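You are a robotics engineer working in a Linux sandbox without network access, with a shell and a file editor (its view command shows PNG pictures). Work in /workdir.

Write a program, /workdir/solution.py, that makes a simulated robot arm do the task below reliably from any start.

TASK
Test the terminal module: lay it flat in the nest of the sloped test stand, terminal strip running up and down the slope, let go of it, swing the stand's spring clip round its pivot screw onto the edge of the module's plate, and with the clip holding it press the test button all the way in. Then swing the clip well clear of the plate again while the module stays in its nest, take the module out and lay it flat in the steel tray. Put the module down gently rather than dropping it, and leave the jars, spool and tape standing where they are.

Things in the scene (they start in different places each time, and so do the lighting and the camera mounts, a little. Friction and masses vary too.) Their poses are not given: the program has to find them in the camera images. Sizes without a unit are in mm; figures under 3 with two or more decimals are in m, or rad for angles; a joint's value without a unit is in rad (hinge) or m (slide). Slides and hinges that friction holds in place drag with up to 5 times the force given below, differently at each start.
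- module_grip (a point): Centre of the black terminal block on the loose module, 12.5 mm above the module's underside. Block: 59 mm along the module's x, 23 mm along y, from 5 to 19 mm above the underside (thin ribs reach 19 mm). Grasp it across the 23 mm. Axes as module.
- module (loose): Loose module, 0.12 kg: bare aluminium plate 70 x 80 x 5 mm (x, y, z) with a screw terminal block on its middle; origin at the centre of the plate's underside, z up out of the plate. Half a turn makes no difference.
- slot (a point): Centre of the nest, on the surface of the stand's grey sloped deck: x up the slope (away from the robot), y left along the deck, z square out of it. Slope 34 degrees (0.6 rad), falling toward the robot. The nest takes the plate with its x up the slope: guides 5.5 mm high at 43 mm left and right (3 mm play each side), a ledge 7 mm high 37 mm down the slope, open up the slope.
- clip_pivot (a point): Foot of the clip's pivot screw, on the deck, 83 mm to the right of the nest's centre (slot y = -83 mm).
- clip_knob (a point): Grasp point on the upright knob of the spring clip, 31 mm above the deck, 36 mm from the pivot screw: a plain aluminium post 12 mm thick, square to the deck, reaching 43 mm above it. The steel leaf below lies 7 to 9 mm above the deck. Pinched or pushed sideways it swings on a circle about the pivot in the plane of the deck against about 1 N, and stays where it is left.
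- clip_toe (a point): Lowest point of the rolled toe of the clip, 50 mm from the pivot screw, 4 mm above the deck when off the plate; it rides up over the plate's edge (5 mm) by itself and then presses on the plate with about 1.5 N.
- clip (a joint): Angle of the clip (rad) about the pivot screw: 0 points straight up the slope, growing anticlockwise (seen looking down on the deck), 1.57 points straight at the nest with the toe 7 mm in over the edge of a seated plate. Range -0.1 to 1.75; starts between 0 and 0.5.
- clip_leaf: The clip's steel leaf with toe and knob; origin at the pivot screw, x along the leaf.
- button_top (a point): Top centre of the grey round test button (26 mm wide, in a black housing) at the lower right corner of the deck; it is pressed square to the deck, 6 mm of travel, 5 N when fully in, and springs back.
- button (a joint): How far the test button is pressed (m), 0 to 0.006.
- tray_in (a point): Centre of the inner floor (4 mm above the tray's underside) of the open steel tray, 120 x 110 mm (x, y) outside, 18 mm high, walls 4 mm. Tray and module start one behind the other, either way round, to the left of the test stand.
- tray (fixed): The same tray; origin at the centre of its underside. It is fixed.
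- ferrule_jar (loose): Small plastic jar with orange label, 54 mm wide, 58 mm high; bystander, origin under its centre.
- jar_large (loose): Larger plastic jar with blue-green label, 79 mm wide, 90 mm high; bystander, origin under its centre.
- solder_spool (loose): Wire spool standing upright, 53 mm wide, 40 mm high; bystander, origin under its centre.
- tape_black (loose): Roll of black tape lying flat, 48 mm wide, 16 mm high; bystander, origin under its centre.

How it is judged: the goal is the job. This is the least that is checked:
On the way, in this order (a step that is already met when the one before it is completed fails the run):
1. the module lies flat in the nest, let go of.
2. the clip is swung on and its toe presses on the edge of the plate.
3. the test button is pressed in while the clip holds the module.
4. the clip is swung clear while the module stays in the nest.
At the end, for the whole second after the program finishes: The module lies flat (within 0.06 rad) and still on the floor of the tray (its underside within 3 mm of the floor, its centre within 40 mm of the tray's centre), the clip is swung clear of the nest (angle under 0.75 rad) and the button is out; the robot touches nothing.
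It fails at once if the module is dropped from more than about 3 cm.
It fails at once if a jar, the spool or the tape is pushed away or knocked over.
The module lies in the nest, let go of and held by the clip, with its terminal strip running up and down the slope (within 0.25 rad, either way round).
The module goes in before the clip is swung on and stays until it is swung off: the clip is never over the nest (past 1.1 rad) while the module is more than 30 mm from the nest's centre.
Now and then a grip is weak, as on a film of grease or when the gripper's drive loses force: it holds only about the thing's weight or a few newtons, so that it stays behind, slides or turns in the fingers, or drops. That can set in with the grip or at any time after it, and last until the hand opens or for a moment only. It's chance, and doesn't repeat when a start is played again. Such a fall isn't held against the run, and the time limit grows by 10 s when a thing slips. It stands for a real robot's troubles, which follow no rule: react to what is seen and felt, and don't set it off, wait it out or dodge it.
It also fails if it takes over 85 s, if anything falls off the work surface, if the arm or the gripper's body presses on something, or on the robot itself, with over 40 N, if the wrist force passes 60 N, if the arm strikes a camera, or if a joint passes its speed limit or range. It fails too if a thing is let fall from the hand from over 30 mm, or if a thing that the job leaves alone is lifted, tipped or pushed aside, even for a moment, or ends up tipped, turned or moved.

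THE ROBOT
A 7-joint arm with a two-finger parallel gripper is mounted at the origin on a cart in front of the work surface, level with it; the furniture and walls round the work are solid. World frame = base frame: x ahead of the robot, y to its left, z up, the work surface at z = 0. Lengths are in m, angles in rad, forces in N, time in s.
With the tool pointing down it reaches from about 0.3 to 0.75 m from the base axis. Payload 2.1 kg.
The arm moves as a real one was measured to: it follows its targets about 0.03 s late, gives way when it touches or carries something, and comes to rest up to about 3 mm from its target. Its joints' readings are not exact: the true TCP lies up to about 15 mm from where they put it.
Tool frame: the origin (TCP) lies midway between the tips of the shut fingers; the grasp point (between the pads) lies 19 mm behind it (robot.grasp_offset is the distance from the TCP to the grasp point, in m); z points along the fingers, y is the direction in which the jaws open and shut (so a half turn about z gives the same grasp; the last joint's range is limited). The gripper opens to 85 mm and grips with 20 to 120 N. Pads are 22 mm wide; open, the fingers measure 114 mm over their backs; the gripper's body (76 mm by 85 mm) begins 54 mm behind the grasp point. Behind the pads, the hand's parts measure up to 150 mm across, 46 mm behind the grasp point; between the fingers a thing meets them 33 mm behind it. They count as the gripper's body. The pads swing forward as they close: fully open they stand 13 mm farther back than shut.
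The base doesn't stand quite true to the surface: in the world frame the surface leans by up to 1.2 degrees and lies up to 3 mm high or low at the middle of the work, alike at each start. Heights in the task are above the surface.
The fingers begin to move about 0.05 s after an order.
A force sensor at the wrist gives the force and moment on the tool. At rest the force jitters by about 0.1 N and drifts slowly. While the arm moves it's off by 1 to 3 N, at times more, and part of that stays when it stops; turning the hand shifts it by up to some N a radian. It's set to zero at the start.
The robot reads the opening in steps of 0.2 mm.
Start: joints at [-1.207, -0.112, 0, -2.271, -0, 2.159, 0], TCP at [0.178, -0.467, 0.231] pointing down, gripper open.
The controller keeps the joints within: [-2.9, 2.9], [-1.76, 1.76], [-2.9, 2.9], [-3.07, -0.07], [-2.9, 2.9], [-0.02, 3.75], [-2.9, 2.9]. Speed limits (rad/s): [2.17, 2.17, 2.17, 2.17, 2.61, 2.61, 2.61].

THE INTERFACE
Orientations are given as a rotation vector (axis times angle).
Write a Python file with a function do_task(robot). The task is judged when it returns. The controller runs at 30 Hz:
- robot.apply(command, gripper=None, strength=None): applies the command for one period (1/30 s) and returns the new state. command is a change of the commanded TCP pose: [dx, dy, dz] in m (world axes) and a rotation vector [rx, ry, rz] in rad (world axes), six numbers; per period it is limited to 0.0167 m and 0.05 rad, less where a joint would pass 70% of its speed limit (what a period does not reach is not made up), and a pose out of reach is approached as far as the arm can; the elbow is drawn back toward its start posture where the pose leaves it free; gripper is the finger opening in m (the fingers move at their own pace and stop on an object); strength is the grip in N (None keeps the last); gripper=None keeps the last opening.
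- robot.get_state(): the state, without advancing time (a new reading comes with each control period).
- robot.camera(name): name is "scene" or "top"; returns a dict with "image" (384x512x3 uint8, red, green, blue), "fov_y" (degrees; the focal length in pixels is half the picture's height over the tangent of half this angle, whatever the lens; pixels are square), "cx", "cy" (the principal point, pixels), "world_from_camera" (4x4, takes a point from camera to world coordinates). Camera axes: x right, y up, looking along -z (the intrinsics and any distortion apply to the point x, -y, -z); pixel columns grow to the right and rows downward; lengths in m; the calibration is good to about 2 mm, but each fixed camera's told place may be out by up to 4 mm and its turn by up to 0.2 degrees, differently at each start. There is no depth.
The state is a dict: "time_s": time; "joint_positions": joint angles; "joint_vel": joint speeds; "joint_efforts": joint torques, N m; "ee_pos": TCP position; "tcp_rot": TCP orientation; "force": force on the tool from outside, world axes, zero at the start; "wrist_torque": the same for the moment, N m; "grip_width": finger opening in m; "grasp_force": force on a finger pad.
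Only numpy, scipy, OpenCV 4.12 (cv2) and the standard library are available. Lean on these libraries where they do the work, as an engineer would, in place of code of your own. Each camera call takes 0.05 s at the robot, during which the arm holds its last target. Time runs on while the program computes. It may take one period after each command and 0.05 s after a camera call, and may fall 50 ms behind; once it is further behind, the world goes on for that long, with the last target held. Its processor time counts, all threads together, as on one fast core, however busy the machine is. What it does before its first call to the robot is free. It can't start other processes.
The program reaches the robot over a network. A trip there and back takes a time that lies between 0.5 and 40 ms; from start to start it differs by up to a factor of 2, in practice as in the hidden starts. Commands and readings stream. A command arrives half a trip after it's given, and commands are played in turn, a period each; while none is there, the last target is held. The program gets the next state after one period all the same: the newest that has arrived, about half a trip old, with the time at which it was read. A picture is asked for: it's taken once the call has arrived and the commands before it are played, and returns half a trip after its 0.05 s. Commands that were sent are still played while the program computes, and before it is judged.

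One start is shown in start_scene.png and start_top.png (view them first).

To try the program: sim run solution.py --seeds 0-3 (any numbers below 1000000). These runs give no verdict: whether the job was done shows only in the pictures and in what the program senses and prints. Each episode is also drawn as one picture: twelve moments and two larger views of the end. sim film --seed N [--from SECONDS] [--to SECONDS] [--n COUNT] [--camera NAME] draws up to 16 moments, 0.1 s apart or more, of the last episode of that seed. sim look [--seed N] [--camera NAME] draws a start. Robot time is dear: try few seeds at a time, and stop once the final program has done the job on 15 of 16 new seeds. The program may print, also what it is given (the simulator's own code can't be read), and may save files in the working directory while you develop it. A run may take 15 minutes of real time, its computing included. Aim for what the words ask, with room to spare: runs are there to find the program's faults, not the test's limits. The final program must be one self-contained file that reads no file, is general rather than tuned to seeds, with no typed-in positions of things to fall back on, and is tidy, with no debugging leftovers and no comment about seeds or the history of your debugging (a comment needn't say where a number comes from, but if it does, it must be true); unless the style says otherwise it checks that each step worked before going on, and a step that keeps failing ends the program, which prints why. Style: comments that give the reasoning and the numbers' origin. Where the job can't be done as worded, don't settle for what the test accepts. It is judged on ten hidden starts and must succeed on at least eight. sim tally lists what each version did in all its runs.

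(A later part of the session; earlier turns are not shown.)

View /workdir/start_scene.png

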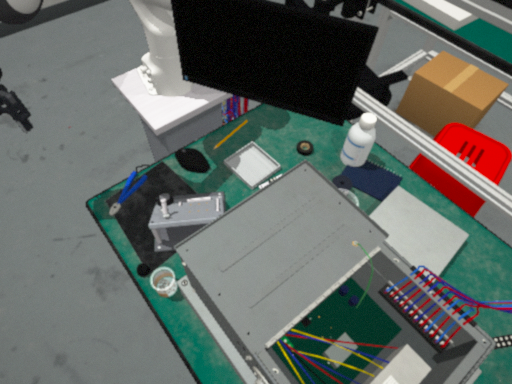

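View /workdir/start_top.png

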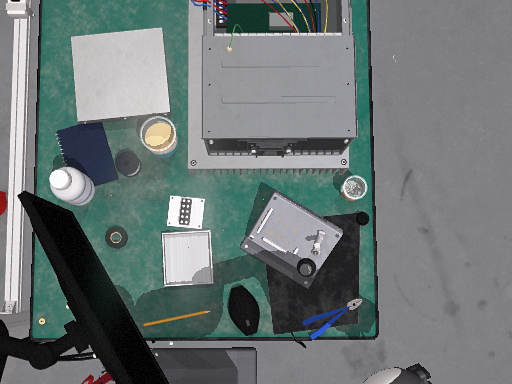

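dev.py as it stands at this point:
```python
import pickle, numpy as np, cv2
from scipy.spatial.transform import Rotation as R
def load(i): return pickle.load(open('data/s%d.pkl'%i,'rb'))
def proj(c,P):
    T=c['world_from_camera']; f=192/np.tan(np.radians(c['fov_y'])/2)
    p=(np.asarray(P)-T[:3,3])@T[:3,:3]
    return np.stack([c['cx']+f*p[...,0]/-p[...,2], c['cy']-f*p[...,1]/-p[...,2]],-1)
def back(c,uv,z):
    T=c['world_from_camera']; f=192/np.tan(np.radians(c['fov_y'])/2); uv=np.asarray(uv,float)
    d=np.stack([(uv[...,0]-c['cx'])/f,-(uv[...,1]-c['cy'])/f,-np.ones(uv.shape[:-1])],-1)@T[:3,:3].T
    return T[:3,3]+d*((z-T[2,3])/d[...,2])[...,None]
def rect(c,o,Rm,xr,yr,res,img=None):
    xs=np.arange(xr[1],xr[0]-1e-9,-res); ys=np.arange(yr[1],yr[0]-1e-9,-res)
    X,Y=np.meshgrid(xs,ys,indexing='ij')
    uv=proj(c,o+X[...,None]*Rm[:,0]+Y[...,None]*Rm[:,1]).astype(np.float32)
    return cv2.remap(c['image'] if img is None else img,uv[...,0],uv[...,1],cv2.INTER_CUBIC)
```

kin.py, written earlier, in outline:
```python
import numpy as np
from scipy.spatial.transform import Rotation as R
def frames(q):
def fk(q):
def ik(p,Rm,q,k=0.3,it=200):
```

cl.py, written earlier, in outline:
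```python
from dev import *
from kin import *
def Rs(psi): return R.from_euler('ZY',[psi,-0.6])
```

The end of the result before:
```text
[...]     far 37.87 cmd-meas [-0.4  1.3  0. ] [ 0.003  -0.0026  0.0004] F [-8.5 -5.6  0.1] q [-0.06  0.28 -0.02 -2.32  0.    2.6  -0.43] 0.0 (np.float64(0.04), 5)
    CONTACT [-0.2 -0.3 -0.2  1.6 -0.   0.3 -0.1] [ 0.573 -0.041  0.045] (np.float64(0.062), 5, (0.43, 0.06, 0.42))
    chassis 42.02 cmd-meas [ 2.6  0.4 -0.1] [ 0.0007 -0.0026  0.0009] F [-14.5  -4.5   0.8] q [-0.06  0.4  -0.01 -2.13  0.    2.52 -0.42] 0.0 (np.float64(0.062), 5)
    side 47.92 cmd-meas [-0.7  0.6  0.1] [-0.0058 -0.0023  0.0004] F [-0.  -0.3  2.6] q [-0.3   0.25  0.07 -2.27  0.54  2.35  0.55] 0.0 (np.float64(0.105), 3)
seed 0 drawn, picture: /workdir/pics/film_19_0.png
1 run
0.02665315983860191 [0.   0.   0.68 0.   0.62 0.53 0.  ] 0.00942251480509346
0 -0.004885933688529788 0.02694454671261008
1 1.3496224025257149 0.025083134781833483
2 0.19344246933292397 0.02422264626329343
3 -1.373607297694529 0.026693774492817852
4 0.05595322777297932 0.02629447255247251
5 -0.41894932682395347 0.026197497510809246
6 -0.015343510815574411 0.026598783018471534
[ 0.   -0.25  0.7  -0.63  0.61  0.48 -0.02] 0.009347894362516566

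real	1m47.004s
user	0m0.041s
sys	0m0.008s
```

```bash
cd /workdir; cat > v2.py <<'E'
from dev import *
from kin import *
import glob
d=pickle.load(open(glob.glob('data/ex2_*')[0],'rb'))
P={p[0]:p for p in d['pics']}
rows=[]
for k in (1,2):
    row=[]
    for n in ('side40','side_touch','p45','p45_touch','p20'):
        c=P[n][k]; s=P[n][3]; u=proj(c,d['o']).round().astype(int)
        im=cv2.resize(c['image'][u[1]-45:u[1]+45,u[0]-45:u[0]+45,::-1],None,fx=4,fy=4,interpolation=cv2.INTER_CUBIC)
        t=(proj(c,s['ee_pos'])-u+45+.5)*4; cv2.circle(im,t.astype(int),2,(0,0,255),-1); row.append(im)
    rows.append(np.hstack(row))
row=[]
for n in ('down','mon1','mon2','chassis','side'):
    c=P[n][1]; im=cv2.resize(c['image'][144:384,80:320,::-1],None,fx=1.5,fy=1.5); F=frames(P[n][3]['joint_positions'])
    for k in range(4,7):
        for s in SPH[k]:
            cc=F[k][:3,:3]@s[:3]+F[k][:3,3]; cv2.circle(im,((proj(c,cc)-[80,144])*1.5).astype(int),int(1.5*628*s[3]/(1.39-cc[2])),(0,0,255))
    row.append(im)
rows.append(np.hstack(row))
cv2.imwrite('z.png',np.vstack(rows))
E
python3 v2.py; cat > nul2.py <<'E'
from kin import *
import pickle,glob,sys,itertools
N=[];Q=[];b=[]
for f in glob.glob('data/ex[12]_*'):
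    L=pickle.load(open(f,'rb'))['log']
    for k in range(10,len(L)-8,2):
        dt=L[k+3]['time_s']-L[k-3]['time_s']
        if dt>0.21: continue
        q=L[k]['joint_positions'];p,Rm,J=fk(q);n=np.linalg.svd(J)[2][-1];n*=np.sign(n[0])
        dq=(L[k+3]['joint_positions']-L[k-3]['joint_positions'])/dt
        N.append(n);Q.append(q);b.append(n@dq)
N,Q,b=map(np.array,(N,Q,b))
A=N*(Q0-Q)
for r in (1,2,3,4):
  res=[]
  for c in itertools.combinations(range(7),r):
    x=np.linalg.lstsq(A[:,c],b)[0];res.append((np.std(A[:,c]@x-b).round(4),c,x.round(2)))
  print(sorted(res,key=lambda t:t[0])[:3])
E
python3 nul2.py
```

View /workdir/z.png

```text
[(np.float64(0.0268), (2,), array([0.32])), (np.float64(0.0304), (1,), array([2.22])), (np.float64(0.0323), (6,), array([-0.1]))]
[(np.float64(0.0107), (2, 4), array([0.62, 0.48])), (np.float64(0.0212), (2, 5), array([ 0.42, -1.26])), (np.float64(0.0266), (1, 2), array([-0.58,  0.37]))]
[(np.float64(0.0099), (2, 3, 4), array([0.63, 1.69, 0.51])), (np.float64(0.01), (2, 4, 5), array([0.64, 0.58, 0.49])), (np.float64(0.0102), (1, 2, 4), array([-0.77,  0.69,  0.48]))]
[(np.float64(0.0099), (0, 2, 3, 4), array([0.  , 0.63, 1.66, 0.51])), (np.float64(0.0099), (1, 2, 3, 4), array([0.26, 0.61, 2.06, 0.51])), (np.float64(0.0099), (2, 3, 4, 5), array([ 0.63,  1.92,  0.5 , -0.08]))]
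```

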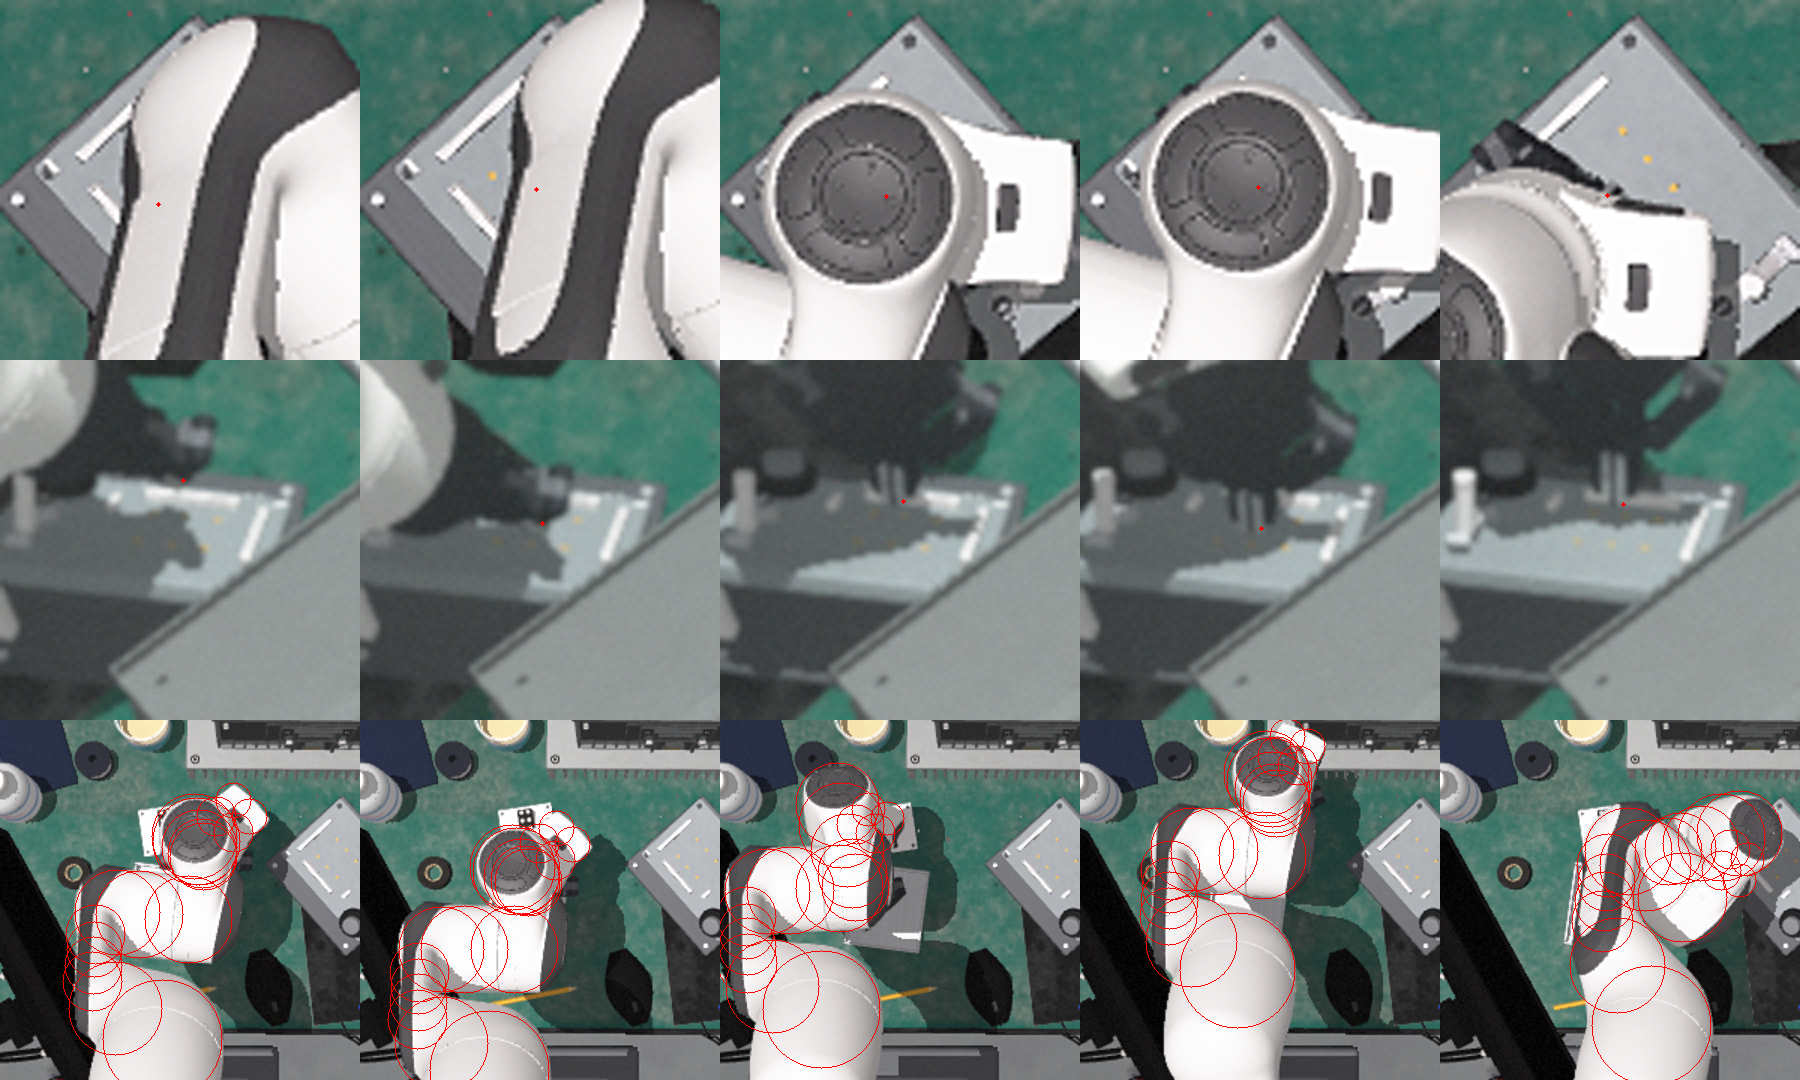

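```bash
cd /workdir; cat >> kin.py <<'E'
WN=np.array([0,0,1,0,.8,0,0])
def ik(p,Rm,q,k=0.5,it=60):
    q=q.copy()
    for i in range(it):
        pp,RR,J=fk(q); e=np.r_[p-pp,R.from_matrix(Rm@RR.T).as_rotvec()]
        Ji=np.linalg.pinv(J); dq=Ji@e+k*(np.eye(7)-Ji@J)@(WN*(Q0-q))
        q+=dq*min(1,0.1/(np.abs(dq).max()+1e-12))
    return q
SPH[5]+=[(0,0,-.0,.05),(0,0,.02,.045)]
SPH[6]+=[(0,0,.2,.04),(0,.04,.205,.025),(0,-.04,.205,.025)]
def chas(q):
    F=frames(q);best=9
    for k in (4,5,6):
        for s in SPH[k]:
            c=F[k][:3,:3]@s[:3]+F[k][:3,3]
            for lo,hi in (([.652,-.345,0],[1.1,-.066,.276]),([.63,-.36,0],[1.1,-.02,.06]),([.655,0,0],[.735,.08,.09])):
                best=min(best,np.linalg.norm(c-np.clip(c,lo,hi))-s[3])
    return round(float(best),3)
QM=np.array([-.3,.2,0,-2.3,0,2.5,0])
E
cat > cl2.py <<'E'
from cl import *
print(chas(np.array([-0.06,0.4,-0.01,-2.13,0.,2.52,-0.42])))
for x,y in[(.415,.02),(.43,-.01),(.415,-.04),(.565,.02),(.555,-.01),(.565,-.04)]:
  for yaw in(-.35,0,.35):
    out=[]
    for pitch in (-.1,0,.1,.2,.3,.45,.6):
      qs=[ik(np.array([x,y,z]),(R.from_euler('ZY',[yaw,pitch])*D).as_matrix(),QM,it=30) for z in (.01,.06)]
      out.append('%4d/%4d'%(min(clear(q)[0] for q in qs)*1e3,min(chas(q) for q in qs)*1e3))
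    print(x,y,yaw,'  '.join(out))
for o,psi in [((.47,-.185),-.87),((.47,-.185),-.55),((.5,-.21),-.7),((.53,-.24),-.55),((.53,-.185),-.55)]:
  o=np.r_[o,.0645];S=Rs(psi)
  for pitch in (0,.1,.2,.3,.45,.6):
    out=[];q=QM;cs=[]
    for loc,yaw in (((0.02,0,.07),0),((0.02,0,.03),0),((0,0,.008),0),((.036,-.083,.025),0),((0,-.047,.025),1.57),((0,-.047,.07),1.57),((-.045,-.083,.02),0),((-.045,-.083,.06),0)):
        q=ik(o+S.apply(loc),(S*R.from_euler('YZ',[pitch,yaw])*D).as_matrix(),q,it=50); out.append(int(1e3*clear(q)[0]));cs.append(chas(q))
        if loc[2]==.008: qn=q
    print(o,psi,pitch,out,min(cs),qn.round(2))
E
python3 cl2.py
```

```text
-0.009
0.415 0.02 -0.35  -48/ 189   -48/ 174   -33/ 156   -14/ 138     6/ 116    38/  69    66/  27
0.415 0.02 0  -48/ 180   -48/ 161   -34/ 142   -27/ 125   -14/ 108     5/  86    25/  57
0.415 0.02 0.35  -48/ 174   -48/ 159   -40/ 145   -34/ 132   -33/ 119   -30/  96   -22/  68
0.43 -0.01 -0.35  -34/ 170   -26/ 157    -7/ 139    15/ 122    36/  94    65/  48    72/   8
0.43 -0.01 0  -33/ 161   -26/ 141   -13/ 122     1/ 103    15/  86    34/  56    50/  24
0.43 -0.01 0.35  -32/ 152   -26/ 135   -20/ 119   -14/ 106    -9/  94    -1/  75     4/  55
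0.415 -0.04 -0.35  -28/ 185   -10/ 172    10/ 154    31/ 136    52/ 107    81/  63    75/  23
0.415 -0.04 0  -23/ 175   -10/ 155     3/ 136    17/ 117    31/ 100    49/  58    64/  17
0.415 -0.04 0.35  -15/ 164   -10/ 145    -5/ 128     1/ 111     7/  97    14/  77    18/  62
0.565 0.02 -0.35   -3/  49    15/  30    33/  12    52/  -5    61/ -13    45/ -22    25/ -22
0.565 0.02 0    3/  44    15/  31    26/  16    38/   6    48/   4    43/   1    18/ -15
0.565 0.02 0.35   10/  38    15/  30    18/  26    22/  20    24/  14    27/   4    22/ -12
0.555 -0.01 -0.35   15/  49    32/  32    50/  14    69/  -3    64/ -19    49/ -34    30/ -47
0.555 -0.01 0   21/  37    32/  18    43/   2    54/  -6    63/ -21    47/ -22    24/ -22
0.555 -0.01 0.35   28/  34    32/  19    35/   7    38/   5    40/  11    43/  10    29/  -2
0.565 -0.04 -0.35   39/  38    57/  22    74/   4    68/ -13    60/ -38    44/ -50    25/ -50
0.565 -0.04 0   46/  25    57/   5    67/ -14    67/ -22    59/ -23    42/ -25    19/ -26
0.565 -0.04 0.35   55/  14    57/  -3    59/ -11    61/ -22    61/ -19    45/ -11    24/ -12
[ 0.47   -0.185   0.0645] -0.87 0 [44, 81, 90, 112, 89, 46, 62, 39] 0.151 [-0.39  0.12 -0.   -2.55 -1.82  2.87  2.24]
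[ 0.47   -0.185   0.0645] -0.87 0.1 [30, 66, 82, 84, 78, 21, 88, 51] 0.149 [-0.34  0.12 -0.08 -2.55 -1.52  2.94  1.91]
[ 0.47   -0.185   0.0645] -0.87 0.2 [29, 56, 65, 68, 57, 11, 73, -20] 0.146 [-0.25  0.12 -0.18 -2.58 -1.07  2.97  1.48]
[ 0.47   -0.185   0.0645] -0.87 0.3 [40, 62, 60, 82, 55, 28, 44, 3] 0.141 [-0.23  0.11 -0.16 -2.59 -0.6   2.93  1.06]
[ 0.47   -0.185   0.0645] -0.87 0.45 [77, 93, 86, 121, 86, 67, 61, 41] 0.134 [-0.31  0.13 -0.05 -2.51 -0.18  2.77  0.68]
[ 0.47   -0.185   0.0645] -0.87 0.6 [121, 121, 114, 128, 126, 111, 102, 84] 0.127 [-0.37  0.17  0.   -2.4  -0.    2.57  0.5 ]
[ 0.47   -0.185   0.0645] -0.55 0 [93, 113, 109, 139, 123, 101, 111, 57] 0.169 [-0.91  0.16  0.44 -2.49 -2.34  3.01  2.36]
[ 0.47   -0.185   0.0645] -0.55 0.1 [7, 26, 35, 79, 42, 18, 42, 21] 0.165 [-2.48 -0.32  1.99 -2.71 -0.81  3.44  1.  ]
[ 0.47   -0.185   0.0645] -0.55 0.2 [28, 54, 41, 98, 62, 34, 61, 84] 0.161 [ 0.37  0.15 -0.68 -2.72  0.09  3.23  0.18]
[ 0.47   -0.185   0.0645] -0.55 0.3 [48, 65, 61, 117, 74, 55, 70, 49] 0.155 [-0.26  0.1  -0.14 -2.65 -0.3   3.04  0.45]
[ 0.47   -0.185   0.0645] -0.55 0.45 [85, 98, 92, 127, 107, 91, 97, 81] 0.146 [-0.35  0.12 -0.02 -2.53 -0.07  2.8   0.25]
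[ 0.47   -0.185   0.0645] -0.55 0.6 [123, 121, 114, 121, 123, 129, 124, 115] 0.125 [-0.37  0.17  0.   -2.4  -0.    2.57  0.18]
[ 0.5    -0.21    0.0645] -0.7 0 [91, 120, 114, 124, 123, 113, 122, 101] 0.133 [-0.64  0.21  0.16 -2.42 -2.02  2.97  2.2 ]
[ 0.5    -0.21    0.0645] -0.7 0.1 [64, 95, 110, 109, 119, 67, 125, 121] 0.129 [-0.39  0.21 -0.12 -2.44 -1.58  3.07  1.76]
[ 0.5    -0.21    0.0645] -0.7 0.2 [60, 79, 60, 109, 81, 56, 106, 53] 0.124 [ 0.3   0.23 -0.67 -2.59 -0.18  3.15  0.55]
[ 0.5    -0.21    0.0645] -0.7 0.3 [77, 92, 87, 124, 93, 75, 79, 58] 0.119 [-0.21  0.19 -0.2  -2.51 -0.32  2.97  0.61]
[ 0.5    -0.21    0.0645] -0.7 0.45 [114, 117, 110, 121, 121, 113, 112, 95] 0.11 [-0.35  0.21 -0.04 -2.4  -0.1   2.75  0.4 ]
[ 0.5    -0.21    0.0645] -0.7 0.6 [124, 111, 105, 114, 115, 130, 118, 132] 0.1 [-0.4   0.26  0.   -2.27 -0.    2.53  0.3 ]
[ 0.53   -0.24    0.0645] -0.55 0 [123, 114, 113, 122, 126, 128, 155, 165] 0.113 [-0.98  0.34  0.43 -2.29 -2.09  3.02  2.  ]
[ 0.53   -0.24    0.0645] -0.55 0.1 [86, 94, 95, 114, 109, 86, 110, 88] 0.107 [-0.09  0.29 -0.28 -2.54  0.11  3.31  0.09]
[ 0.53   -0.24    0.0645] -0.55 0.2 [98, 111, 102, 114, 112, 106, 113, 107] 0.101 [-0.2   0.27 -0.22 -2.48 -0.09  3.13  0.24]
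[ 0.53   -0.24    0.0645] -0.55 0.3 [120, 111, 104, 113, 113, 127, 114, 121] 0.095 [-0.34  0.26 -0.08 -2.4  -0.1   2.96  0.23]
[ 0.53   -0.24    0.0645] -0.55 0.45 [121, 108, 102, 109, 110, 125, 112, 125] 0.086 [-0.4   0.29 -0.02 -2.27 -0.03  2.71  0.16]
[ 0.53   -0.24    0.0645] -0.55 0.6 [113, 101, 96, 102, 104, 117, 107, 119] 0.065 [-0.42  0.35  0.   -2.12 -0.    2.47  0.13]
[ 0.53   -0.185   0.0645] -0.55 0 [104, 115, 111, 122, 121, 130, 140, 121] 0.113 [-0.73  0.27  0.3  -2.35 -2.08  3.    2.13]
[ 0.53   -0.185   0.0645] -0.55 0.1 [64, 49, 48, 105, 71, 66, 70, 54] 0.107 [ 0.26  0.29 -0.49 -2.59  0.22  3.32  0.14]
[ 0.53   -0.185   0.0645] -0.55 0.2 [60, 73, 64, 118, 80, 63, 79, 72] 0.101 [ 0.11  0.24 -0.43 -2.54 -0.15  3.15  0.41]
[ 0.53   -0.185   0.0645] -0.55 0.3 [77, 91, 86, 118, 99, 83, 92, 73] 0.095 [-0.19  0.22 -0.15 -2.46 -0.2   2.97  0.41]
[ 0.53   -0.185   0.0645] -0.55 0.45 [112, 112, 105, 114, 115, 118, 116, 105] 0.086 [-0.3   0.25 -0.03 -2.34 -0.07  2.73  0.28]
[ 0.53   -0.185   0.0645] -0.55 0.6 [118, 105, 99, 107, 108, 123, 111, 125] 0.065 [-0.33  0.3   0.   -2.2  -0.    2.5   0.22]
```

```bash
cd /workdir; python3 - <<'E'
from dev import *
import glob
d=pickle.load(open(glob.glob('data/ex2_*')[0],'rb'));L=d['log'];o=d['o'];S=d['S']
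idx=[i for i,l in enumerate(L) if l['tag']=='deck']
for i in idx[-70:]+list(range(idx[-1]+1,idx[-1]+30)):
    l=L[i];print(round(l['time_s'],2),((l['cmd']-o)@S*1e3).round(1),((l['ee_pos']-o)@S*1e3).round(1),(l['force']@S).round(1),l['wrist_torque'].round(2))
print()
for l in L[8:75:2]: print(round(l['time_s'],2),(l['cmd']*1e3).round(1),((l['cmd']-l['ee_pos'])*1e3).round(1),l['force'].round(1),round(l['grip_width'],4),round(l['grasp_force'],1))
E
```

```bash
cd /workdir; python3 - <<'E'
from dev import *
import glob
d=pickle.load(open(glob.glob('data/ex2_*')[0],'rb'))
P={p[0]:p for p in d['pics']}
rows=[]
for names in (('start','home','down','mon1'),('lean','mon2','side','p20')):
    row=[]
    for n in names:
        c=P[n][2]; s=P[n][3]; u=np.clip(proj(c,s['ee_pos']).round().astype(int),55,999)
        im=cv2.resize(c['image'][u[1]-55:u[1]+55,u[0]-55:u[0]+55,::-1],None,fx=4,fy=4,interpolation=cv2.INTER_CUBIC)
        im=(255*(im/255)**.7).astype(np.uint8)
        t=(proj(c,s['ee_pos'])-u+55+.5)*4; cv2.circle(im,t.astype(int),2,(0,0,255),-1); row.append(im)
    rows.append(np.hstack(row))
cv2.imwrite('z.png',np.vstack(rows))
E
```

View /workdir/z.png

```text
6.55 [-0.  -0.   9.5] [ 0.  -0.9 11.9] [ 0.7 -2.7  6.8] [-0.16  0.5   0.23]
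6.58 [-0. -0.  9.] [ 0.1 -0.9 11.9] [ 0.4 -2.4  6.8] [-0.14  0.53  0.26]
6.62 [-0.  -0.   8.5] [-0.  -0.9 11.8] [ 1.3 -2.8  9. ] [0.1  0.65 0.31]
6.65 [-0. -0.  8.] [ 0.  -0.9 11.7] [ 1.7 -3.2 10.5] [0.37 0.85 0.38]
6.68 [-0.  -0.   7.5] [ 0.1 -0.9 11.7] [ 1.1 -2.6  9.5] [0.26 0.76 0.35]
6.72 [-0. -0.  7.] [ 0.1 -0.9 11.7] [ 1.5 -3.1 11.1] [0.49 0.93 0.42]
6.75 [-0.  -0.   6.5] [ 0.  -0.9 11.6] [ 2.1 -3.4 13.1] [0.76 1.07 0.49]
6.78 [-0.  -0.   6.5] [ 0.1 -0.9 11.6] [ 1.3 -3.2 12.4] [0.75 1.07 0.48]
6.82 [-0.  -0.   6.5] [ 0.1 -0.9 11.6] [ 1.6 -3.4 12.8] [0.81 1.14 0.51]
6.85 [-0.  -0.   6.5] [ 0.1 -0.9 11.6] [ 1.8 -3.4 13.4] [0.89 1.17 0.52]
6.88 [-0.  -0.   6.5] [ 0.1 -0.9 11.6] [ 1.3 -3.2 12.6] [0.81 1.11 0.5 ]
6.92 [-0.  -0.   6.5] [ 0.1 -0.9 11.6] [ 1.4 -3.5 12.7] [0.74 1.12 0.5 ]
6.95 [-0.  -0.   6.5] [ 0.1 -0.9 11.6] [ 1.5 -3.4 12.9] [0.77 1.13 0.52]
11.0 [-0.  -0.  26.5] [ 0.2 -0.7 25.7] [-1.7 -1.9  0. ] [0.2  0.29 0.  ]
11.03 [-0.  -0.  26.5] [ 0.1 -0.7 25.6] [-1.7 -2.   0.1] [0.21 0.29 0.01]
11.07 [-0.  -0.  26.5] [ 0.2 -0.7 25.6] [-1.8 -1.9  0.1] [0.21 0.27 0.01]
11.1 [-0.  -0.  26.5] [ 0.2 -0.7 25.6] [-1.7 -2.1  0. ] [ 0.17  0.27 -0.01]
11.13 [-0.  -0.  26.5] [ 0.2 -0.7 25.6] [-1.7 -2.1 -0. ] [0.19 0.28 0.  ]
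11.17 [-0. -0. 26.] [ 0.2 -0.7 25.6] [-1.8 -2.1  0.1] [ 0.19  0.28 -0.01]
11.2 [-0.  -0.  25.5] [ 0.2 -0.7 25.6] [-1.8 -1.9  0.1] [ 0.21  0.3  -0.01]
11.23 [-0. -0. 25.] [ 0.2 -0.8 25.6] [-1.9 -1.9  0.2] [0.2  0.27 0.02]
11.27 [-0.  -0.  24.5] [ 0.3 -0.9 25.6] [-1.8 -2.   0.2] [0.2  0.28 0.01]
11.3 [-0. -0. 24.] [ 0.3 -0.9 25.5] [-1.7 -2.1  0.3] [0.21 0.29 0.  ]
11.33 [-0.  -0.  23.5] [ 0.3 -1.1 25.3] [-1.8 -2.2  0.3] [0.21 0.28 0.  ]
11.37 [-0. -0. 23.] [ 0.2 -1.2 25. ] [-1.8 -2.2  0.4] [ 0.2   0.3  -0.01]
11.4 [-0.  -0.  22.5] [ 0.1 -1.3 24.4] [-1.8 -2.1  0.2] [0.21 0.28 0.01]
11.43 [-0. -0. 22.] [-0.  -1.4 23.8] [-2.  -2.  -0.1] [0.2  0.28 0.  ]
11.47 [-0.  -0.  21.5] [-0.1 -1.3 23.2] [-2.1 -2.1 -0.2] [0.21 0.3  0.  ]
11.5 [-0. -0. 21.] [-0.2 -1.3 22.5] [-2.2 -2.  -0.4] [0.22 0.3  0.  ]
11.53 [-0.  -0.  20.5] [-0.2 -1.2 21.8] [-1.9 -2.   0. ] [0.2  0.29 0.01]
11.57 [-0. -0. 20.] [-0.2 -1.2 21.2] [-2.  -1.8  0.1] [0.22 0.28 0.02]
11.6 [-0.  -0.  19.5] [-0.1 -1.2 20.7] [-1.9 -1.9  0.1] [0.2  0.29 0.  ]
11.63 [-0. -0. 19.] [-0.1 -1.1 20.3] [-1.6 -2.   0.3] [ 0.21  0.29 -0.01]
11.67 [-0.  -0.  18.5] [-0.  -1.1 19.8] [-1.7 -2.   0.2] [0.2  0.26 0.02]
11.7 [-0. -0. 18.] [ 0.  -1.2 19.4] [-1.7 -2.   0.1] [ 0.21  0.27 -0.  ]
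11.73 [-0.  -0.  17.5] [ 0.  -1.2 19. ] [-1.5 -1.8  0. ] [ 0.2   0.27 -0.  ]
11.77 [-0. -0. 17.] [ 0.  -1.2 18.5] [-1.7 -2.   0.1] [0.19 0.28 0.  ]
11.8 [-0.  -0.  16.5] [ 0.  -1.2 18.1] [-1.8 -1.8  0.2] [0.2  0.27 0.  ]
11.83 [-0. -0. 16.] [-0.  -1.2 17.5] [-1.9 -2.   0. ] [0.2  0.27 0.01]
11.87 [-0.  -0.  15.5] [-0.  -1.2 17. ] [-1.9 -2.1  0.2] [0.21 0.27 0.  ]
11.9 [-0. -0. 15.] [-0.  -1.2 16.5] [-1.7 -1.8 -0.1] [ 0.19  0.27 -0.  ]
11.93 [-0.  -0.  14.5] [-0.1 -1.2 15.9] [-1.5 -1.6 -0.1] [ 0.22  0.26 -0.01]
11.97 [-0. -0. 14.] [-0.  -1.2 15.4] [-1.9 -1.8 -0.1] [0.22 0.29 0.01]
12.0 [-0.  -0.  13.5] [-0.1 -1.2 14.9] [-1.8 -1.9 -0.2] [ 0.2   0.27 -0.01]
12.03 [-0. -0. 13.] [-0.1 -1.2 14.4] [-1.8 -2.  -0.2] [0.2  0.29 0.01]
12.07 [-0.  -0.  12.5] [-0.  -1.2 13.9] [-1.8 -1.8 -0.1] [ 0.22  0.29 -0.  ]
12.1 [-0. -0. 12.] [-0.  -1.2 13.5] [-1.9 -1.9 -0. ] [0.21 0.28 0.  ]
12.13 [-0.  -0.  11.5] [-0.  -1.2 13. ] [-1.9 -1.9  0. ] [ 0.22  0.26 -0.01]
12.17 [-0. -0. 11.] [-0.  -1.2 12.5] [-1.9 -1.9 -0. ] [ 0.21  0.29 -0.  ]
12.2 [-0.  -0.  10.5] [-0.  -1.2 12. ] [-1.7 -1.9  0.2] [ 0.2   0.29 -0.01]
12.23 [-0. -0. 10.] [-0.  -1.2 11.5] [-1.9 -1.8  0.3] [ 0.21  0.28 -0.02]
12.27 [-0.  -0.   9.5] [-0.  -1.2 11. ] [-2.1 -2.   0.2] [0.22 0.29 0.01]
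12.3 [-0. -0.  9.] [-0.1 -1.2 10.5] [-2.1 -1.9  0.2] [ 0.19  0.28 -0.  ]
12.33 [-0.  -0.   8.5] [-0.1 -1.1 10. ] [-1.9 -1.7  0.4] [0.23 0.31 0.02]
12.37 [-0. -0.  8.] [-0.  -1.2  9.5] [-2.  -1.8  0.2] [0.21 0.27 0.02]
12.4 [-0.  -0.   7.5] [-0.  -1.1  9. ] [-2.2 -2.   0.2] [ 0.2   0.27 -0.01]
12.43 [-0. -0.  7.] [-0.1 -1.2  8.5] [-2.  -1.9  0.3] [ 0.21  0.29 -0.01]
12.47 [-0.  -0.   6.5] [-0.  -1.2  8. ] [-2.  -1.8  2.2] [0.37 0.41 0.01]
12.5 [-0. -0.  6.] [ 0.  -1.1  7.8] [-1.9 -3.5  8.7] [ 0.65  1.37 -0.09]
12.53 [-0.  -0.   5.5] [-0.  -1.1  7.8] [-1.9 -2.9  6.7] [ 0.57  1.05 -0.05]
12.57 [-0. -0.  5.] [-0.  -1.1  7.8] [-2.2 -2.7  6.5] [ 0.66  1.04 -0.06]
12.6 [-0.  -0.   4.5] [-0.  -1.1  7.8] [-1.8 -2.7  7.1] [ 0.64  1.03 -0.05]
12.63 [-0. -0.  4.] [-0.1 -1.1  7.8] [-2.  -2.9  8.5] [ 0.76  1.17 -0.05]
12.67 [-0.  -0.   3.5] [-0.  -1.1  7.7] [-2.  -3.4 10.2] [ 0.86  1.39 -0.07]
12.7 [-0.  -0.   3.5] [-0.  -1.1  7.7] [-1.9 -3.4 11.6] [ 0.95  1.55 -0.07]
12.73 [-0.  -0.   3.5] [-0.  -1.1  7.7] [-2.  -3.5 11.6] [ 0.95  1.56 -0.08]
12.77 [-0.  -0.   3.5] [-0.  -1.1  7.7] [-2.  -3.5 11.4] [ 0.95  1.5  -0.08]
12.8 [-0.  -0.   3.5] [-0.  -1.1  7.7] [-2.  -3.4 11.5] [ 0.94  1.54 -0.08]
12.83 [-0.  -0.   3.5] [-0.  -1.1  7.7] [-1.9 -3.4 11.4] [ 0.93  1.52 -0.08]
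12.87 [-0.  -0.   3.5] [-0.  -1.1  7.7] [-2.  -3.5 11.3] [ 0.94  1.53 -0.08]
12.9 [-0.  -0.   3.5] [ 0.  -1.1  7.7] [-2.  -3.4 11.3] [ 0.94  1.52 -0.08]
12.93 [-0.  -0.   3.5] [-0.  -1.1  7.7] [-2.1 -3.4 11.3] [ 0.94  1.5  -0.09]
12.97 [-0.  -0.   3.5] [-0.  -1.1  7.7] [-1.9 -3.5 11.3] [ 0.94  1.51 -0.09]
13.0 [-0.  -0.   3.5] [-0.  -1.1  7.7] [-2.  -3.4 11.2] [ 0.93  1.5  -0.09]
13.03 [-0.  -0.   3.5] [-0.  -1.1  7.7] [-2.  -3.4 11.2] [ 0.93  1.52 -0.07]
13.07 [-0.  -0.   3.5] [ 0.  -1.1  7.7] [-2.  -3.3 11.2] [ 0.94  1.52 -0.08]
13.1 [-0.  -0.   3.5] [-0.  -1.1  7.7] [-2.  -3.4 11.1] [ 0.92  1.5  -0.1 ]
13.13 [-0.  -0.   3.5] [-0.  -1.1  7.7] [-2.  -3.4 11.3] [ 0.93  1.51 -0.07]
13.32 [-0.  -0.   3.8] [-0.  -1.1  7.7] [-1.9 -3.4 11.1] [ 0.91  1.49 -0.07]
13.35 [-0.  -0.   4.8] [-0.  -1.1  7.7] [-1.9 -3.5 11.2] [ 0.92  1.49 -0.09]
13.38 [-0.  -0.   6.4] [-0.  -1.1  7.7] [-1.8 -3.7 10.8] [ 0.81  1.54 -0.1 ]
13.42 [-0.  -0.   8.5] [ 0.  -1.   7.8] [-2.4 -3.6  7.8] [ 0.66  1.34 -0.08]
13.45 [-0.  -0.  10.9] [ 0.1 -1.   8. ] [-2.6 -2.8  2.3] [ 0.34  0.77 -0.04]
13.48 [-0.  -0.  13.5] [ 0.2 -0.9  8.4] [-2.3 -2.1 -0.5] [0.17 0.3  0.01]
13.52 [-0.  -0.  16.1] [ 0.6 -0.5  9.1] [-2.4 -1.8 -0.8] [ 0.17  0.27 -0.  ]
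13.55 [-0.  -0.  18.5] [ 1.1 -0.1 10.7] [-2.  -1.6 -1. ] [0.17 0.21 0.01]
13.58 [-0.  -0.  20.6] [ 1.4  0.2 13. ] [-1.7 -1.7 -0.9] [0.16 0.22 0.01]
13.62 [-0.  -0.  22.2] [ 1.5  0.3 16. ] [-2.4 -1.8 -0.6] [0.19 0.26 0.02]
13.65 [-0.  -0.  23.2] [ 1.6  0.2 19.1] [-2.1 -2.1  0.3] [0.21 0.3  0.  ]
13.68 [-0.  -0.  23.5] [ 1.6  0.1 22. ] [-1.7 -1.6  1. ] [0.24 0.33 0.01]
13.72 [-0.  -0.  23.5] [ 1.7 -0.  24.2] [-2.1 -1.8  1.5] [ 0.24  0.32 -0.  ]
13.75 [-0.  -0.  23.5] [ 1.7 -0.  25.4] [-1.6 -1.8  1.5] [0.23 0.3  0.01]
13.78 [-0.  -0.  23.5] [ 1.7 -0.  25.7] [-1.3 -1.8  1. ] [ 0.24  0.32 -0.01]
13.82 [-0.  -0.  23.5] [ 1.9 -0.  25.2] [-1.3 -2.2 -0.3] [ 0.24  0.31 -0.01]
13.85 [-0.  -0.  23.5] [ 2.5 -0.1 24.3] [-1.  -2.4  0.3] [ 0.19  0.34 -0.03]
13.88 [-0.  -0.  23.5] [ 3.4  0.1 23.3] [-0.7 -2.6 -0.7] [ 0.15  0.25 -0.02]
13.92 [-0.  -0.  23.5] [ 4.   0.4 22.2] [-0.4 -2.6 -1. ] [ 0.16  0.27 -0.01]
13.95 [-0.  -0.  23.5] [ 4.   0.8 21.6] [-0.8 -2.5 -0.7] [ 0.19  0.28 -0.01]
13.98 [-0.  -0.  23.5] [ 3.3  1.2 21.4] [-0.9 -2.1 -0.3] [0.26 0.33 0.01]

0.83 [ 178.  -466.4  230.6] [ 0.4  0.2 -0.1] [-0.  -0.1  0. ] 0.0854 0.0
0.9 [ 180.8 -464.6  230. ] [ 3.   2.1 -0.6] [-0.6 -0.4 -0.1] 0.0831 0.0
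0.97 [ 186.2 -460.9  228.9] [ 6.8  4.2 -1.2] [-1.9 -1.   0.1] 0.0743 0.0
1.03 [ 194.1 -455.5  227.3] [ 9.3  4.8 -1.2] [-1.6  0.1  0.8] 0.0651 0.0
1.1 [ 204.4 -448.6  225.3] [10.3  5.1 -1.2] [-1.3 -0.1  0.2] 0.0553 0.0
1.17 [ 216.7 -440.3  222.8] [10.9  5.9 -1.4] [-0.7 -0.2  0.1] 0.0452 0.0
1.23 [ 230.7 -430.9  220. ] [11.8  6.6 -1.6] [-1.1  0.2  0.6] 0.0348 0.0
1.3 [ 246.  -420.5  216.9] [12.9  7.1 -1.7] [-2.2 -0.2  0.9] 0.0243 0.0
1.37 [ 262.2 -409.6  213.7] [13.6  7.4 -1.8] [-1.6  1.3  0.7] 0.0136 0.0
1.43 [ 278.8 -398.3  210.3] [13.8  7.4 -1.8] [-1.2 -0.6  1.2] 0.0033 0.0
1.5 [ 295.5 -387.1  207. ] [13.4  7.1 -1.6] [-1.1  0.9  1.7] 0.0 0.0
1.57 [ 311.7 -376.1  203.7] [12.7  6.7 -1.4] [-1.8  0.3  1.9] 0.0 0.0
1.63 [ 327.  -365.8  200.6] [11.8  6.2 -1.1] [-1.2  0.2  2.9] 0.0 0.0
1.7 [ 341.  -356.4  197.8] [10.6  5.6 -0.8] [-1.3  0.2  2.1] 0.0 0.0
1.77 [ 353.3 -348.1  195.4] [ 9.2  4.9 -0.4] [-1.6  1.1  1.9] 0.0 0.0
1.83 [ 363.5 -341.1  193.3] [ 7.4  4.1 -0. ] [-1.3  0.3  2.6] 0.0 0.0
1.9 [ 371.5 -335.8  191.7] [5.4 3.1 0.4] [-0.9 -0.1  2.6] 0.0 0.0
1.97 [ 376.9 -332.1  190.6] [3.3 2.1 0.8] [-0.7 -0.2  2.4] 0.0 0.0
2.03 [ 379.7 -330.2  190.1] [1.1 1.1 1.1] [-0.8  0.3  2.6] 0.0 0.0
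2.1 [ 380. -330.  190.] [-0.8  0.3  1.3] [-1.4 -0.   2.7] 0.0 0.0
2.17 [ 380. -330.  190.] [-0.9  0.7  1.1] [-2.2 -0.1  2.9] 0.0 0.0
2.23 [ 380. -330.  190.] [-0.3  1.2  1. ] [-2.5 -0.2  3.1] 0.0 0.0
2.3 [ 380. -330.  190.] [0.1 1.5 1. ] [-2.6 -0.2  3.1] 0.0 0.0
2.52 [ 380.2 -329.8  189.9] [-0.1  1.2  0.9] [-2.3 -0.2  3. ] 0.0 0.0
2.59 [ 381.4 -328.6  188.9] [ 1.1  2.4 -0.1] [-2.6 -0.5  3. ] 0.0 0.0
2.66 [ 383.8 -326.3  186.9] [ 2.7  3.8 -2. ] [-2.7 -1.1  3.4] 0.0 0.0
2.73 [ 387.4 -322.7  184.1] [ 4.4  4.4 -4. ] [-2.8 -0.6  3.1] 0.0 0.0
2.79 [ 392.1 -318.2  180.4] [ 5.3  5.  -5. ] [-2.7 -0.6  3.4] 0.0 0.0
2.86 [ 397.7 -312.7  175.9] [ 5.7  5.5 -5.2] [-2.7 -1.   3.6] 0.0 0.0
2.92 [ 404.2 -306.3  170.7] [ 6.   5.6 -5. ] [-1.8 -0.6  3.1] 0.0 0.0
2.99 [ 411.4 -299.2  164.9] [ 6.4  6.  -5.1] [-2.6 -1.2  3.3] 0.0 0.0
3.06 [ 419.2 -291.6  158.7] [ 6.8  6.4 -5.5] [-2.3 -0.5  3.9] 0.0 0.0
3.12 [ 427.4 -283.6  152.2] [ 7.2  6.7 -5.9] [-2.5 -0.5  3.1] 0.0 0.0
3.19 [ 435.8 -275.4  145.4] [ 7.3  6.6 -6.1] [-2.5 -0.9  3.6] 0.0 0.0
```

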